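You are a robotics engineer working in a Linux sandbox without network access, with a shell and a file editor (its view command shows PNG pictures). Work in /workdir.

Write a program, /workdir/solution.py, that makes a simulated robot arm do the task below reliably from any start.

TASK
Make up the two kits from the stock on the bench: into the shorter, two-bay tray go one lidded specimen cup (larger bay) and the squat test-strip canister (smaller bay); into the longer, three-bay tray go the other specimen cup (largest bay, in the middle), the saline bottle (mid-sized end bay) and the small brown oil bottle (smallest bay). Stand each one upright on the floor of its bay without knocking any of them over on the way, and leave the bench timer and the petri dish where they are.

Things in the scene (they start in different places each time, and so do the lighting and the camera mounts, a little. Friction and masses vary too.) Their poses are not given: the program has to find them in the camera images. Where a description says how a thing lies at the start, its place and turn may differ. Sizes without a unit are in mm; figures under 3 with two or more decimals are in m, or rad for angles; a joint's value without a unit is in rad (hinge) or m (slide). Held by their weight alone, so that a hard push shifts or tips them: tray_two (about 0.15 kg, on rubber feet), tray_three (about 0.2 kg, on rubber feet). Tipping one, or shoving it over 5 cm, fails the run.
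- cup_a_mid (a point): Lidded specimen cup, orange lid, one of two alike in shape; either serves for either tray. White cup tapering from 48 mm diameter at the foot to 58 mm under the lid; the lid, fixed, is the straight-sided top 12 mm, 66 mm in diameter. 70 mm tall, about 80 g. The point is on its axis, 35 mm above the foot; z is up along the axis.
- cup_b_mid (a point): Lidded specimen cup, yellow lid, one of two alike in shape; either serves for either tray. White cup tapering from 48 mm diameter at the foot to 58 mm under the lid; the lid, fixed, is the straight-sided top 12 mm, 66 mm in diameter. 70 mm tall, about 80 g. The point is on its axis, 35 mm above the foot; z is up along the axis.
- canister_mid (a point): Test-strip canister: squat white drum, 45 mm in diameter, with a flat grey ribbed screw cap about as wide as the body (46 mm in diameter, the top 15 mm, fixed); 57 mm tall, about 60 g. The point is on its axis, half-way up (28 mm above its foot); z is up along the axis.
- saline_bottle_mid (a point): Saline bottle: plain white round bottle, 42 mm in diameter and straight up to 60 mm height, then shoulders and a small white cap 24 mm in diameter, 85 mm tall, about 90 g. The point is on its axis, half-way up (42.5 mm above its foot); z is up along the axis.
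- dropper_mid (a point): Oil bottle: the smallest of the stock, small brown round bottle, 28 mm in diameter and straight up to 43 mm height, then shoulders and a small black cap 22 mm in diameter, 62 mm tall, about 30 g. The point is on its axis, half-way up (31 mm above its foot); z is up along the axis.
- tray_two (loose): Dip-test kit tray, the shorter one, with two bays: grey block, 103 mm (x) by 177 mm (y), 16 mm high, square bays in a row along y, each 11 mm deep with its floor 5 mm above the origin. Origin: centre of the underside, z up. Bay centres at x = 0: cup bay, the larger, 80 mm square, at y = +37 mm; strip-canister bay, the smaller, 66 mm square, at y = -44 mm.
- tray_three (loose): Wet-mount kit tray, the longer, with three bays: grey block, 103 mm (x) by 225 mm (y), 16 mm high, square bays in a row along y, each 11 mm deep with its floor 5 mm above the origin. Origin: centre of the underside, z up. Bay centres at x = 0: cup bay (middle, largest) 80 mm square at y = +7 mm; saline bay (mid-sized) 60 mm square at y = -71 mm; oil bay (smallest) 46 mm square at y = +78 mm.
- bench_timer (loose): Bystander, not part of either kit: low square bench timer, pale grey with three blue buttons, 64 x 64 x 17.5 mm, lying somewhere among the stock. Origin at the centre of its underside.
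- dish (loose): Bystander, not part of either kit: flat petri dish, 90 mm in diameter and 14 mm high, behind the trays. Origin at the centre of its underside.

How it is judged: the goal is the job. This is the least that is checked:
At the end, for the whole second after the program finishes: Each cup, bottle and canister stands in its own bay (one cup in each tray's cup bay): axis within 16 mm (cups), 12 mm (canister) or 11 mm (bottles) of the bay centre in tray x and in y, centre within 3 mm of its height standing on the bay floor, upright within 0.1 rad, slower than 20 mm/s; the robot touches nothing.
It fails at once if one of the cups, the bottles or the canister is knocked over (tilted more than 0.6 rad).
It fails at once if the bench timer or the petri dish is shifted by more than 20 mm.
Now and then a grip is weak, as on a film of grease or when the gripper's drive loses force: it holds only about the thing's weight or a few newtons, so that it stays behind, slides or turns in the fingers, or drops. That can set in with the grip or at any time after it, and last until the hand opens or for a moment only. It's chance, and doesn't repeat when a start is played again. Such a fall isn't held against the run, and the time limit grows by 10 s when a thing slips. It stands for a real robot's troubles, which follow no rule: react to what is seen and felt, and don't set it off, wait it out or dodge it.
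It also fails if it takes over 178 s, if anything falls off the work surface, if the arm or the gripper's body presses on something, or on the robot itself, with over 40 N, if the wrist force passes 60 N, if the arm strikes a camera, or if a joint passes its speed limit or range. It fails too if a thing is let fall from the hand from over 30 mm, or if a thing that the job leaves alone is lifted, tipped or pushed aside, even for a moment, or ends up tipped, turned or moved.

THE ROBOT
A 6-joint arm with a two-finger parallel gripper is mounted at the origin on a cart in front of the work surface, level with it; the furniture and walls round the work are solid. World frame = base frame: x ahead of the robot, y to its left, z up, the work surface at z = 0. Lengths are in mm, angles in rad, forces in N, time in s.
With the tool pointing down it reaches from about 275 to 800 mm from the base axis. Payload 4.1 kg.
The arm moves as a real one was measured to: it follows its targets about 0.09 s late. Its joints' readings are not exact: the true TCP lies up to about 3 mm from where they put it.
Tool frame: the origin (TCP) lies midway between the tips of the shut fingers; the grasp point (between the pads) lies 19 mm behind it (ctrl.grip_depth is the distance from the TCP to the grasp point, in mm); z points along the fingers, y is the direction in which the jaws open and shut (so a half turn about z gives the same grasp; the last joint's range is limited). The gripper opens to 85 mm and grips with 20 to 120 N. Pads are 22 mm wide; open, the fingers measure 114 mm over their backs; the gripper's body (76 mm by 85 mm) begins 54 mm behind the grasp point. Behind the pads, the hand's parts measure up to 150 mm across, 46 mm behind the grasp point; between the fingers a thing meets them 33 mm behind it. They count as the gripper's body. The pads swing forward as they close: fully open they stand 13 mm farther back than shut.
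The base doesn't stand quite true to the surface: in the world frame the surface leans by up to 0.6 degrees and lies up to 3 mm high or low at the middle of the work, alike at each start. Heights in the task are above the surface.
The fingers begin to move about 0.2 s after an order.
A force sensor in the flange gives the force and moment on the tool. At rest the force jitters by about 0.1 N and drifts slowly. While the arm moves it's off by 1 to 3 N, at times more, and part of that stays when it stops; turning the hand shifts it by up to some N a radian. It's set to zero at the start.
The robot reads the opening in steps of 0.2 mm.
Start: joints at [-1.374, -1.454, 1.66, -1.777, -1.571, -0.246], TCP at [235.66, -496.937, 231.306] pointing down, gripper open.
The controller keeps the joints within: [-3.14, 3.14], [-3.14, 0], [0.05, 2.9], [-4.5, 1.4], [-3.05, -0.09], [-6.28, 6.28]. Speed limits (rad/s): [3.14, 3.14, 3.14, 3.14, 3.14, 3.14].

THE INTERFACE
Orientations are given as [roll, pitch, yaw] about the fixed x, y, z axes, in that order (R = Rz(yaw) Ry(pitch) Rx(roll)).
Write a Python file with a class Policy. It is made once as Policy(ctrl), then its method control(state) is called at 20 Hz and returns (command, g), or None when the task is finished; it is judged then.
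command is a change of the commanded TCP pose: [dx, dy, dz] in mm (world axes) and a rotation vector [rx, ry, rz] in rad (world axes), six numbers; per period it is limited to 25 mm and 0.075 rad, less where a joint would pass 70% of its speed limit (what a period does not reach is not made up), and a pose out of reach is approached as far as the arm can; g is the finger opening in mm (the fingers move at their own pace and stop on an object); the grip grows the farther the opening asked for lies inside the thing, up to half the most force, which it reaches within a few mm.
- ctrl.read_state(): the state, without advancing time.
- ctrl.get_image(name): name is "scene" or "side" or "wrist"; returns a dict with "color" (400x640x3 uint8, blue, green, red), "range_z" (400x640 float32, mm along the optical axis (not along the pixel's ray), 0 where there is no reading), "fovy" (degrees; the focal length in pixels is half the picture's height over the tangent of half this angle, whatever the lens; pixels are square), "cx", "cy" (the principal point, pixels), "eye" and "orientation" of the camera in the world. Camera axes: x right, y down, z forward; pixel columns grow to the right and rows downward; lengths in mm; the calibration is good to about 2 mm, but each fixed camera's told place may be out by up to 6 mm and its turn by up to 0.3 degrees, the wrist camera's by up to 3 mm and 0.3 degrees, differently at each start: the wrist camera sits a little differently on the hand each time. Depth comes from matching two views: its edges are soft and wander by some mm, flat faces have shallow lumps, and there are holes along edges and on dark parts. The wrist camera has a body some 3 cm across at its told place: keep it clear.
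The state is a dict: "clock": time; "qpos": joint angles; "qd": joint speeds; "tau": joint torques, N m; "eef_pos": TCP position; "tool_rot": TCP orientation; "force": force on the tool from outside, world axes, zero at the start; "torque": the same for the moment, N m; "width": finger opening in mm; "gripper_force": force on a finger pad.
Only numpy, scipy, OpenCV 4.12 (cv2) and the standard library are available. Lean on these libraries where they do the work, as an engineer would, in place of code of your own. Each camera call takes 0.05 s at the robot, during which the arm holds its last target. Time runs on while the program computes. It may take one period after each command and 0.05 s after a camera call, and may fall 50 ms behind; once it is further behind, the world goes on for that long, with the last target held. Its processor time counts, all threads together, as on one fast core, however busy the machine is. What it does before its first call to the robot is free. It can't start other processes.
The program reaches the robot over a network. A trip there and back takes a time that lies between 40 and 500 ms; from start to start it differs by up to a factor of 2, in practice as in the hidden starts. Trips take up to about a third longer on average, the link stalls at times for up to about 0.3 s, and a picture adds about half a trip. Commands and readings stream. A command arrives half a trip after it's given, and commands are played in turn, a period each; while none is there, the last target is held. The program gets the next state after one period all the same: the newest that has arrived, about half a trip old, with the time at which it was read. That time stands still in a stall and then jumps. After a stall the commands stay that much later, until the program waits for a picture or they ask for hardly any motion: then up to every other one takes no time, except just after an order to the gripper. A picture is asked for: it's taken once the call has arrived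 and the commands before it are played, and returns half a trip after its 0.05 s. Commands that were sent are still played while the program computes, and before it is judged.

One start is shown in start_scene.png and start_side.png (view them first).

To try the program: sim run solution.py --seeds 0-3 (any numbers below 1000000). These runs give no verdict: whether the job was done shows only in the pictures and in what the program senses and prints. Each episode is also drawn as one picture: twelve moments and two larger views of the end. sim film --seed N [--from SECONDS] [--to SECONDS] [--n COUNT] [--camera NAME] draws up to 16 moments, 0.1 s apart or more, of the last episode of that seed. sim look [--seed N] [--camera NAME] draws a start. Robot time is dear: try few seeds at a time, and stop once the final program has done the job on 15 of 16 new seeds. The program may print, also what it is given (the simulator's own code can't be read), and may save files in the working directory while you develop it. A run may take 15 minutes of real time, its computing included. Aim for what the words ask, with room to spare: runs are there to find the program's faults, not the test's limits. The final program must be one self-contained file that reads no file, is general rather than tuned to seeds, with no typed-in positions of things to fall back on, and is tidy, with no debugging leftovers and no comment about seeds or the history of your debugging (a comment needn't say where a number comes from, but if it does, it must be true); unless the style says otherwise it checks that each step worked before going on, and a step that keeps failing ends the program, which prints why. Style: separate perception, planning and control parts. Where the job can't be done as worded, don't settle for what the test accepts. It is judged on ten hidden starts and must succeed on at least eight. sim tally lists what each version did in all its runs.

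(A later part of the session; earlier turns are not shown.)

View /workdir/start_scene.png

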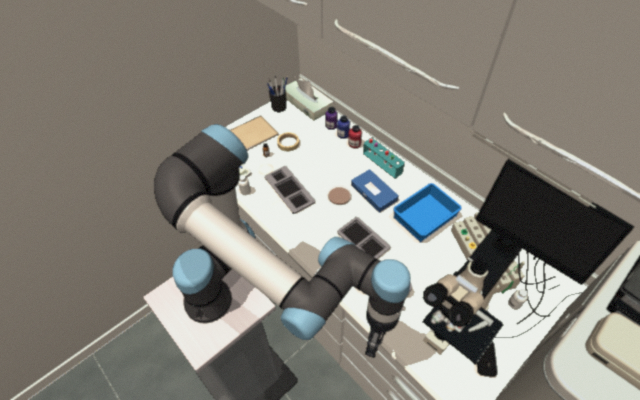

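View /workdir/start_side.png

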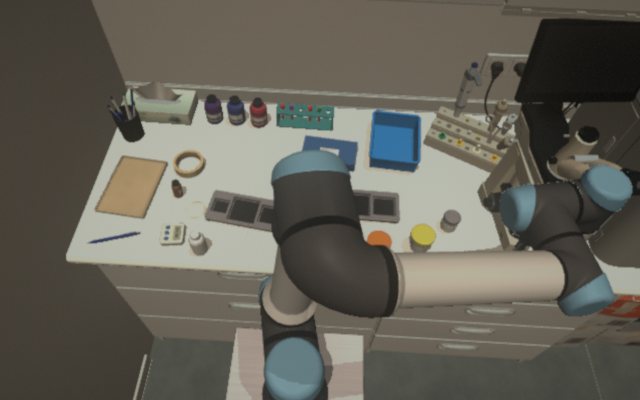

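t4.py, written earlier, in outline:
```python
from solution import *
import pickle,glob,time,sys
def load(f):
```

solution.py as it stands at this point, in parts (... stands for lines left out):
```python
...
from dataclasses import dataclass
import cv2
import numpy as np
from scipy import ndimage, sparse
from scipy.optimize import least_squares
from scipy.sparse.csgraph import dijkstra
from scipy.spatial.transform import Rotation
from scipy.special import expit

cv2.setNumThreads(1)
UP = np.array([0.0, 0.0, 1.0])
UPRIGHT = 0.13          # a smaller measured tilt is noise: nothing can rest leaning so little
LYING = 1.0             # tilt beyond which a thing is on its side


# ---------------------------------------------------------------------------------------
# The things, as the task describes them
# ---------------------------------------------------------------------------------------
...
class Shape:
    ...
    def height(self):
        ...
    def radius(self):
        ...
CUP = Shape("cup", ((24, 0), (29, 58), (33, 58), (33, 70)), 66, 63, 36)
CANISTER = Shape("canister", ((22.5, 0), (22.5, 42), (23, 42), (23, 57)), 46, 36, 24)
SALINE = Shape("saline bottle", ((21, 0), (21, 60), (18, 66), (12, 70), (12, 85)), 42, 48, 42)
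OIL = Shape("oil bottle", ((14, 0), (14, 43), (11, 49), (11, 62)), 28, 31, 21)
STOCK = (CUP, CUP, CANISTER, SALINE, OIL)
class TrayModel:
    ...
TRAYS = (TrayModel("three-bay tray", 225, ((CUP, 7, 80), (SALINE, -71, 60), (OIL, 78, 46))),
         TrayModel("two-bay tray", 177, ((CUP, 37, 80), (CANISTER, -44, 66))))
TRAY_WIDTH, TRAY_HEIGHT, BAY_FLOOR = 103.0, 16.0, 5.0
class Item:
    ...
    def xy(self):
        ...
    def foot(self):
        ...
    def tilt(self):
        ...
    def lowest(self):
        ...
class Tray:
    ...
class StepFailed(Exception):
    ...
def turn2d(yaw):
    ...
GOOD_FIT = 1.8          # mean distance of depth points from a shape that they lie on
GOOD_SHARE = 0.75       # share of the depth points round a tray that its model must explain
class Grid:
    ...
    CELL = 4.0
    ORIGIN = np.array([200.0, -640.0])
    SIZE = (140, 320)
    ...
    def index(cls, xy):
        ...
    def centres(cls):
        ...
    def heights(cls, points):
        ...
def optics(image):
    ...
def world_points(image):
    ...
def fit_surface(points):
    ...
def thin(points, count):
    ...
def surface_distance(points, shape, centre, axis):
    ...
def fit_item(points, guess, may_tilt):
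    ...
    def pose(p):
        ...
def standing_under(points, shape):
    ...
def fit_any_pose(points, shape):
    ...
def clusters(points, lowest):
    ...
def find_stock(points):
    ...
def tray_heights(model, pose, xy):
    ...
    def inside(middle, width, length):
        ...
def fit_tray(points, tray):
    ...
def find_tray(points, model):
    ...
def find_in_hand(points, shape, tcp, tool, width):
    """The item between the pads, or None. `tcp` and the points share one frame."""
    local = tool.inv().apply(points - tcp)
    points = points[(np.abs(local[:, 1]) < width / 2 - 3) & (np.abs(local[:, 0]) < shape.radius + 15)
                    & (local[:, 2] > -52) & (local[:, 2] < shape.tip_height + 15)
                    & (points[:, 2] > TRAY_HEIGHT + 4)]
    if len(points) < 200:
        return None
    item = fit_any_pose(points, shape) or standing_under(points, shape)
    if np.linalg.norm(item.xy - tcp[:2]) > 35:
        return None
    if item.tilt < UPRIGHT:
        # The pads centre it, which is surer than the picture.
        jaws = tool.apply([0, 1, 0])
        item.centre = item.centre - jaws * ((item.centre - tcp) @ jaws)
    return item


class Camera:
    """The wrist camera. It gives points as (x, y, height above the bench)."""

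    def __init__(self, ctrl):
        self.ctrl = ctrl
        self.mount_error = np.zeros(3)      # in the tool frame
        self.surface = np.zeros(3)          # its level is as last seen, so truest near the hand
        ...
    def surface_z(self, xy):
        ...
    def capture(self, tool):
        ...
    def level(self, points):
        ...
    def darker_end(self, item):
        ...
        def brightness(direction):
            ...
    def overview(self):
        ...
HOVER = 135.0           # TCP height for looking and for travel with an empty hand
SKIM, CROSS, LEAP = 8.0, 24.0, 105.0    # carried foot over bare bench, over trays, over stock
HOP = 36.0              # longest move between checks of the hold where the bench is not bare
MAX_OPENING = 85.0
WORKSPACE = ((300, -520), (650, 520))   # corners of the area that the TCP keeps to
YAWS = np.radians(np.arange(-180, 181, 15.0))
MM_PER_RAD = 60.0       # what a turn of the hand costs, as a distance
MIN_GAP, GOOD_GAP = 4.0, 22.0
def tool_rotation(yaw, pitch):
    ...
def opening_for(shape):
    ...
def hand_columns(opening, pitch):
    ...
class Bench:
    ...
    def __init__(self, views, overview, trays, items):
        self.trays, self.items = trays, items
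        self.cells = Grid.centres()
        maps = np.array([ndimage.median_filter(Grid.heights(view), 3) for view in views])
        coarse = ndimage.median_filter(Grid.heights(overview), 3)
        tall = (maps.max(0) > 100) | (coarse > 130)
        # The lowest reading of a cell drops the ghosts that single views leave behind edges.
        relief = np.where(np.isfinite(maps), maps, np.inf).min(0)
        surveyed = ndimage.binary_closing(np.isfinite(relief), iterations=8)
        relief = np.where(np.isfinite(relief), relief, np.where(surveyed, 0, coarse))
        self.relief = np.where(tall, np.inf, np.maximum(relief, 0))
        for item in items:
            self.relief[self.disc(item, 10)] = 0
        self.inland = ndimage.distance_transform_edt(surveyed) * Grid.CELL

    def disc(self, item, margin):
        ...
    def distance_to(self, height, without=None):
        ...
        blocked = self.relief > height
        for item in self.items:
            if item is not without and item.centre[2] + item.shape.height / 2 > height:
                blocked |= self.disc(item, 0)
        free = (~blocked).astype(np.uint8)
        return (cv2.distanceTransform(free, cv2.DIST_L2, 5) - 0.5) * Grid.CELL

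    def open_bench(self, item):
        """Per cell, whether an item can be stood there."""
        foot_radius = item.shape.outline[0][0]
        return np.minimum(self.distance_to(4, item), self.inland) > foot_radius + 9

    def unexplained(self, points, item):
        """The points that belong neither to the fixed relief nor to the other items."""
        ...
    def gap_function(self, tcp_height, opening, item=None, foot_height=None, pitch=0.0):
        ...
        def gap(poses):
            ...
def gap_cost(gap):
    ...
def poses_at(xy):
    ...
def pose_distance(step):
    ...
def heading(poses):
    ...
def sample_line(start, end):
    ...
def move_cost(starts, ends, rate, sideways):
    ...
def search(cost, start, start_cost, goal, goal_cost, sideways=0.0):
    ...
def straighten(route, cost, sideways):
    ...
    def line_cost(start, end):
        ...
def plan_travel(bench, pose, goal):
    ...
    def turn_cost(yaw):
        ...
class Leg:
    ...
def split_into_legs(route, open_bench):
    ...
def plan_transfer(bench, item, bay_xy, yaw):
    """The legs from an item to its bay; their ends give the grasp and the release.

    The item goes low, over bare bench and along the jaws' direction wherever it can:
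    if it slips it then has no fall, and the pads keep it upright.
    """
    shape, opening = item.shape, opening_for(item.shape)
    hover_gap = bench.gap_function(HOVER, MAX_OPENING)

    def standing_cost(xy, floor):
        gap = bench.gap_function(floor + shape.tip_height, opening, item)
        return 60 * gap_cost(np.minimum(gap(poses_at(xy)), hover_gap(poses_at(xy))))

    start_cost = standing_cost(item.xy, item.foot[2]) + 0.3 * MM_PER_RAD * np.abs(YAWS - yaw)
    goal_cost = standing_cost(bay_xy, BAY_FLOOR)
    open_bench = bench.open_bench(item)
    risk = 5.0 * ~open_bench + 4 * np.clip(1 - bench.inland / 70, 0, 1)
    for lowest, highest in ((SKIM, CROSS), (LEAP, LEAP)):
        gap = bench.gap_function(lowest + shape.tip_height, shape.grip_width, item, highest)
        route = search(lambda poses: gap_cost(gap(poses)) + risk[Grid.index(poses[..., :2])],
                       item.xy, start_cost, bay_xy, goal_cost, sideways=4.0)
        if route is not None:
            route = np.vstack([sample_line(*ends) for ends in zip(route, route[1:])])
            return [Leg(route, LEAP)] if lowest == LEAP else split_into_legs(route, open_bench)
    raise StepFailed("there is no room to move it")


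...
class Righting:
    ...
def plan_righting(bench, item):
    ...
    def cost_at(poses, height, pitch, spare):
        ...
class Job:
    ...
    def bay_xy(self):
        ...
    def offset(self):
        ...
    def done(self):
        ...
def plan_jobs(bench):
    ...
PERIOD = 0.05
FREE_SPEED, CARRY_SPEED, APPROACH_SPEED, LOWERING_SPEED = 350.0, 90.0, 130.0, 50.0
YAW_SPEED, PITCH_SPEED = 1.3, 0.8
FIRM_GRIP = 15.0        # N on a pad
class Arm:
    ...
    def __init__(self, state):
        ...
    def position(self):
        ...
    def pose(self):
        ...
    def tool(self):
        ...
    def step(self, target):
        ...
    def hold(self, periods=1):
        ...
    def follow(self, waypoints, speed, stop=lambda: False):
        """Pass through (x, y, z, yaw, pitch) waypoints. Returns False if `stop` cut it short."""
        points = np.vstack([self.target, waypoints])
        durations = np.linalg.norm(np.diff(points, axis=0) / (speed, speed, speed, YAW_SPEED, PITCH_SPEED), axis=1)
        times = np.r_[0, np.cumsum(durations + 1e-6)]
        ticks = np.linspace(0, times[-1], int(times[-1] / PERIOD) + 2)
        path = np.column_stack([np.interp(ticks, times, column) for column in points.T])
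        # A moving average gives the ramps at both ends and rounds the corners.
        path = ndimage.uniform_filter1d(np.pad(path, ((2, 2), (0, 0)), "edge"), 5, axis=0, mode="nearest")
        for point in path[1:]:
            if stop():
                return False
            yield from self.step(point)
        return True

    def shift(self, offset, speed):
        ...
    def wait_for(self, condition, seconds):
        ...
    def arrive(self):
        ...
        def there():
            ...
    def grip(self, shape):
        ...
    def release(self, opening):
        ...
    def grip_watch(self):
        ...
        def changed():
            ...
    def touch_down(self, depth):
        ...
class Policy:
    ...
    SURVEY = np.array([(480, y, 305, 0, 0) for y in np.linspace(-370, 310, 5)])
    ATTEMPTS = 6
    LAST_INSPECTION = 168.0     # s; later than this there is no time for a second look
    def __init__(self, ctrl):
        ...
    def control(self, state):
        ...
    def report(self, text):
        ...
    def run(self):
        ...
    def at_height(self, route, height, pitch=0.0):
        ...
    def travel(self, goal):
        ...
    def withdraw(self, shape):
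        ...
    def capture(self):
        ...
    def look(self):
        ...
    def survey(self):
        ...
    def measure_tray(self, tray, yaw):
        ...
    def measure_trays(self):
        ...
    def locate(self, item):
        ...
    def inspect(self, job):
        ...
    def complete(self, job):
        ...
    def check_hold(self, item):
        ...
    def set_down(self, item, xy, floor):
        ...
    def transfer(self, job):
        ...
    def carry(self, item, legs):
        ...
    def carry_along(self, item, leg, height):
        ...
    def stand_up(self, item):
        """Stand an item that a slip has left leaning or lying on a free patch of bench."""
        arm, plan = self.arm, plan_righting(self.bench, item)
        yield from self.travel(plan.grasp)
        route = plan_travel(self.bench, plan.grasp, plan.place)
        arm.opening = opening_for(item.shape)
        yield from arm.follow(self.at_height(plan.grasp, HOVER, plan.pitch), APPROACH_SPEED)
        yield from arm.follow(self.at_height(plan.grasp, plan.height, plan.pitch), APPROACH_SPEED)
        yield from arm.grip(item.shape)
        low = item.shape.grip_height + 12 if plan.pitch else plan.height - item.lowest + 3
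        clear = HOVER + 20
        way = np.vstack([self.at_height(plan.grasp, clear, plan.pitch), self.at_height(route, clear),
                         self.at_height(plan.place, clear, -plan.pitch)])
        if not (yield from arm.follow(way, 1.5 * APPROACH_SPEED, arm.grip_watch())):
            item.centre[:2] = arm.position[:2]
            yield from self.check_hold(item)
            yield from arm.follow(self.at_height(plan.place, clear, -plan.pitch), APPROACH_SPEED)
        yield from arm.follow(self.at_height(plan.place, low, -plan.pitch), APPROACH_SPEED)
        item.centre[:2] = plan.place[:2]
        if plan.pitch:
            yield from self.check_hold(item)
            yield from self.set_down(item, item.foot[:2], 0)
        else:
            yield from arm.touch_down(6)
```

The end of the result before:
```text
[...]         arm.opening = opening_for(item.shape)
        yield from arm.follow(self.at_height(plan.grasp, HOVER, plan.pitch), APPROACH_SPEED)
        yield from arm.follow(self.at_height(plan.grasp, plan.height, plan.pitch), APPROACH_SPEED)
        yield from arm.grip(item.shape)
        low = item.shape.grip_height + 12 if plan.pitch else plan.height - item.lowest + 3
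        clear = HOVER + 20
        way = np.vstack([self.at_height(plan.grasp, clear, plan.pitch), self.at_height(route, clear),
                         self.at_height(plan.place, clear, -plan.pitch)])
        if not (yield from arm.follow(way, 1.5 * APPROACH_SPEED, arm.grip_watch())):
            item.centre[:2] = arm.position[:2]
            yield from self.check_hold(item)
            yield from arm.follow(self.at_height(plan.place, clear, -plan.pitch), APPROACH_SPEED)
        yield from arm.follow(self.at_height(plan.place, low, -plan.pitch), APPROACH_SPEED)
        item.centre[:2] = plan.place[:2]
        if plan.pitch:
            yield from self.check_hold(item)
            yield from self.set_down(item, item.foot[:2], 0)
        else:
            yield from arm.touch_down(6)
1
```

```bash
cd /workdir; python3 - <<'E'
s=open('solution.py').read()
def rep(a,b):
    global s
    assert s.count(a)==1,a
    s=s.replace(a,b)
rep('''        self.relief = np.where(tall, np.inf''','''        # Nothing is to be carried low over the bystanders, so they count as taller than that.
        on_tray = sum(tray_heights(tray.model, tray.pose, self.cells) for tray in trays) > 1
        bystander = (relief > 10) & ~ndimage.binary_dilation(on_tray, iterations=3)
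        relief[bystander] = np.maximum(relief[bystander], CROSS)
        self.relief = np.where(tall, np.inf''')
rep('''    def open_bench(self, item):
        """Per cell, whether an item can be stood there."""''','''    def open_bench(self, item, margin=12):
        """Per cell, whether an item can be stood there."""''')
rep("foot_radius + 9","foot_radius + margin")
rep("    risk = 5.0 * ~open_bench + 4 * np.clip(1 - bench.inland / 70, 0, 1)\n","    risk = 4.0 * ~open_bench + ~bench.open_bench(item, 20) + 4 * np.clip(1 - bench.inland / 70, 0, 1)\n")
rep('''        durations = np.linalg.norm(np.diff(points, axis=0) / (speed, speed, speed, YAW_SPEED, PITCH_SPEED), axis=1)
''','''        speeds = (speed, speed, speed, YAW_SPEED, PITCH_SPEED)
        durations = np.linalg.norm(np.diff(points, axis=0) / speeds, axis=1)
''')
rep("# a smaller measured tilt is noise: nothing can rest leaning so little","# measured tilts below this count as upright; leaning on a rim gives more")
rep('''        """Stand an item that a slip has left leaning or lying on a free patch of bench."""''','''        """Put an item that a slip has left leaning or lying upright on a free patch of bench."""''')
rep('''    """The wrist camera. It gives points as (x, y, height above the bench)."""''','''    """Takes the pictures and keeps what is known of the wrist mount and the bench surface."""''')
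open('solution.py','w').write(s)
E
OMP_NUM_THREADS=1 python3 t4.py | awk '{print $(NF-3),$(NF-1)}' | tr '\n' ';'; sim run solution.py --seeds 100-103
```

View /workdir/m.png

```text
5 169.0;4 215.0;4 764.0;4 610.0;4 470.0;6 207.0;4 286.0;5 304.0;5 784.0;4 367.0;6 264.0;5 574.0;11 640.0;7 654.0;4 462.0;5 356.0;3 105.0;4 400.0;5 171.0;4 381.0;4 291.0;4 746.0;5 745.0;4 357.0;5 587.0;4 192.0;4 175.0;4 409.0;7 451.0;4 505.0;seed 100: ran (118.4 s, 4.54 s of it while the program computed)
  peaks (forces smoothed over 0.04 s; joint_speed as a share of its limit): {'wrist_N': 12.58, 'joint_speed': 0.49}
  printed:
    [ 112.8 s] saline bottle stands in its bay of the three-bay tray, off centre by [1.2 0.7] mm
    [ 113.8 s] cup stands in its bay of the three-bay tray, off centre by [0.2 0.6] mm
    [ 114.8 s] oil bottle stands in its bay of the three-bay tray, off centre by [ 0.  -0.4] mm
    [ 115.9 s] canister stands in its bay of the two-bay tray, off centre by [ 0.6 -0.3] mm
    [ 117.0 s] cup stands in its bay of the two-bay tray, off centre by [-1.1  2.7] mm
    [ 117.0 s] both kits are made up
seed 101: ran (19.33 s, 5.78 s of it while the program computed)
  peaks (forces smoothed over 0.04 s; joint_speed as a share of its limit): {'wrist_N': 2.54, 'joint_speed': 0.25}
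  printed:
    [   7.2 s] survey: the two-bay tray was not found
    [  15.3 s] survey: the two-bay tray was not found
    [  15.3 s] giving up: the survey keeps failing
seed 102: ran (134.44 s, 3.82 s of it while the program computed)
  peaks (forces smoothed over 0.04 s; joint_speed as a share of its limit): {'wrist_N': 12.55, 'joint_speed': 0.47}
  printed:
    [ 106.5 s] cup: the hold was poor, so it was set down
    [ 128.6 s] saline bottle stands in its bay of the three-bay tray, off centre by [ 1.7 -0.3] mm
    [ 129.7 s] cup stands in its bay of the three-bay tray, off centre by [-1.   0.8] mm
    [ 130.7 s] oil bottle stands in its bay of the three-bay tray, off centre by [-2.  -0.2] mm
    [ 132.0 s] canister stands in its bay of the two-bay tray, off centre by [-0.9 -0.1] mm
    [ 133.1 s] cup stands in its bay of the two-bay tray, off centre by [-1.4  1.7] mm
    [ 133.1 s] both kits are made up
seed 103: ran (128.87 s, 4.32 s of it while the program computed)
  peaks (forces smoothed over 0.04 s; joint_speed as a share of its limit): {'wrist_N': 12.33, 'joint_speed': 0.45}
  printed:
    [  23.3 s] oil bottle: the hold was poor, so it was set down
    [ 123.2 s] canister stands in its bay of the two-bay tray, off centre by [2.  0.7] mm
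    [ 124.2 s] cup stands in its bay of the two-bay tray, off centre by [-2.3  0.8] mm
    [ 125.5 s] saline bottle stands in its bay of the three-bay tray, off centre by [0.5 1.1] mm
    [ 126.5 s] cup stands in its bay of the three-bay tray, off centre by [ 1.4 -0.9] mm
    [ 127.5 s] oil bottle stands in its bay of the three-bay tray, off centre by [-0.3  1.2] mm
    [ 127.5 s] both kits are made up
seed 100 drawn, picture: /workdir/pics/film_22_100.png
seed 101 drawn, picture: /workdir/pics/film_22_101.png
seed 102 drawn, picture: /workdir/pics/film_22_102.png
seed 103 drawn, picture: /workdir/pics/film_22_103.png
4 run
```

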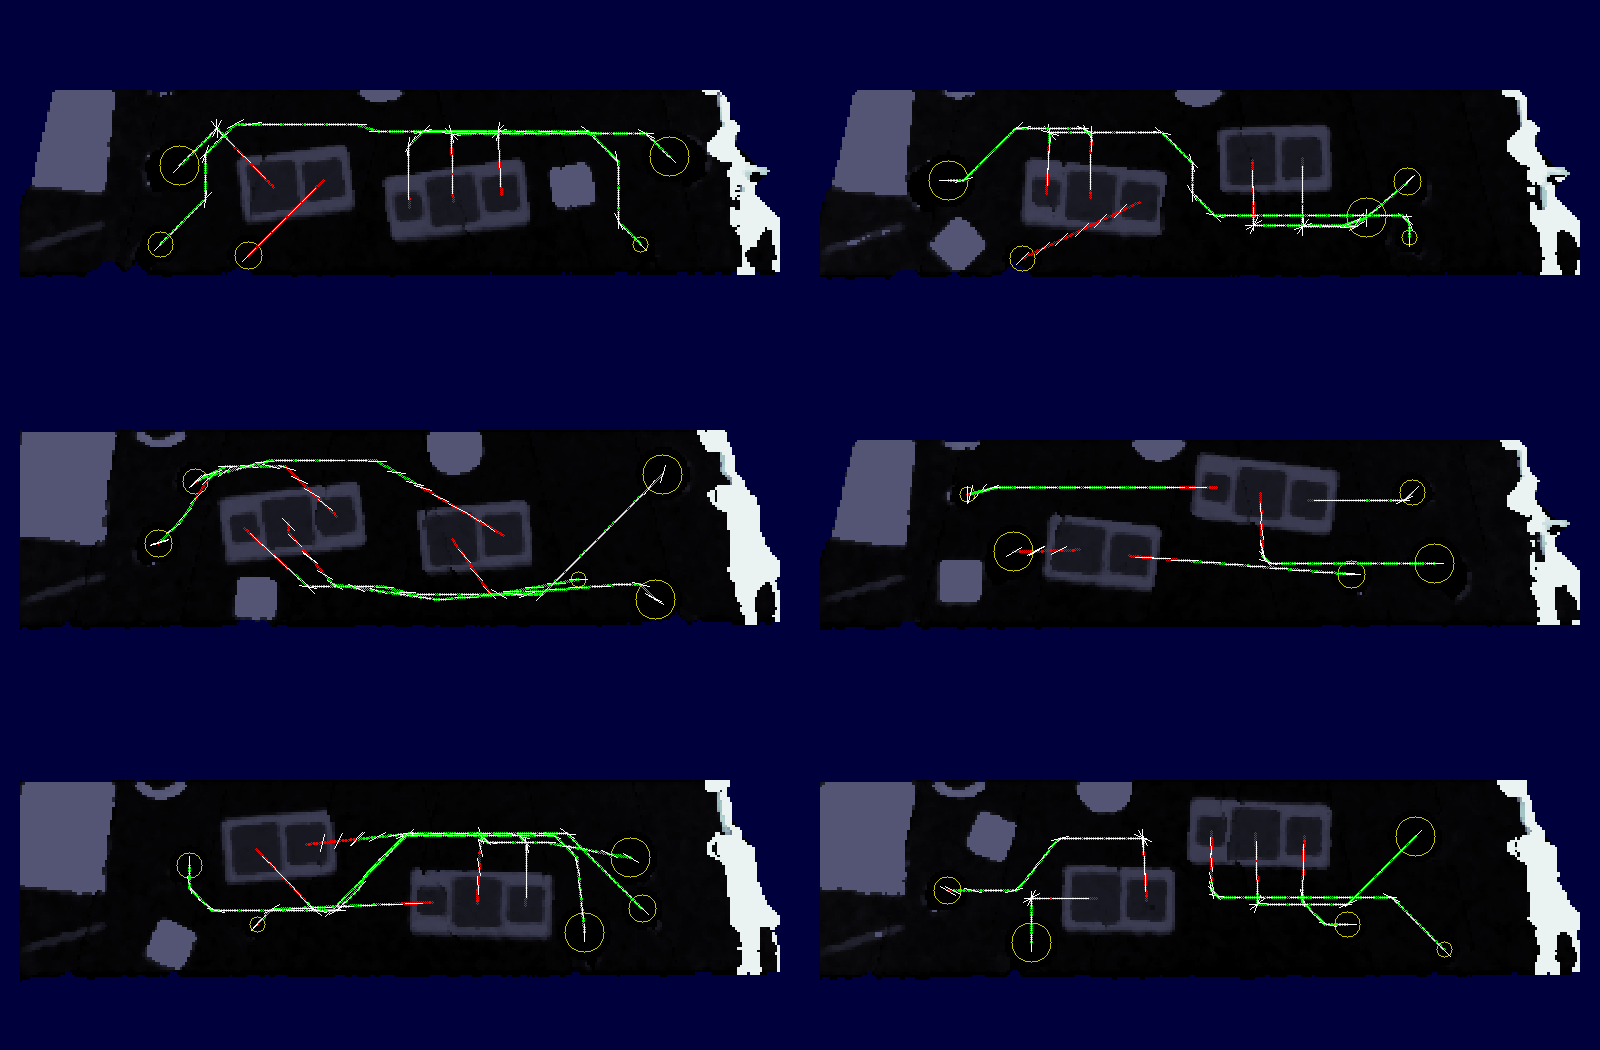

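```bash
cd /workdir; (cat solution.py devtail.py; cat <<'E'
_D=Policy
class Policy(_D):
    def run(s):
        try: yield from s.survey()
        except StepFailed: pass
E
) > dev.py; sim run dev.py --seeds 101 | tee o.txt; K=$(grep saved o.txt | awk '{print $2}'); cat > t6.py <<E
from t4 import *
import solution
of=solution.fit_tray
def ft(p,t):
    r=of(p,t);print('   ',t.pose.round(2),r[0].pose.round(2),round(r[1],2));return r
solution.fit_tray=ft
d=load('d/r$K.pkl');c=Camera(None)
V=[world_points(im) for im in d['ims'][1:6]];V=[v[v[:,2]<245] for v in V]
c.surface=fit_surface(np.vstack(V));V=[c.level(v) for v in V];P=np.vstack(V)
for m in TRAYS:
    try: find_tray(P,m)
    except Exception as e: print(e)
H=Grid.heights(P)
cv2.imwrite('m.png',cv2.resize(cv2.applyColorMap((np.clip(H,0,30)*8).astype(np.uint8),cv2.COLORMAP_TURBO)[::-1,::-1],None,fx=4,fy=4,interpolation=0))
E
python3 t6.py
```

View /workdir/m.png

```text
seed 101: ran (10.49 s, 2.19 s of it while the program computed)
  peaks (forces smoothed over 0.04 s; joint_speed as a share of its limit): {'wrist_N': 3.68, 'joint_speed': 0.23}
  printed:
    saved 06198
seed 101 drawn, picture: /workdir/pics/film_23_101.png
1 run
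    [530. 170.   0.] [ 5.3113e+02  1.7049e+02 -3.0000e-02] 0.93
    [530.   170.     6.18] [531.05 170.2    6.25] 0.92
    [558.   510.     1.47] [562.46 514.89   1.48] 0.45
    [646.   510.     1.57] [636.07 509.49   1.5 ] 0.38
    [466. -94.   0.] [ 4.6602e+02 -9.4980e+01  3.0000e-02] 0.89
    [ 706.   -550.      3.14] [ 706.   -550.      3.14] 0.0
    [662.   542.     6.18] [651.05 543.17   6.18] 0.42
    [662.   538.     6.07] [651.3  540.9    6.08] 0.4
```

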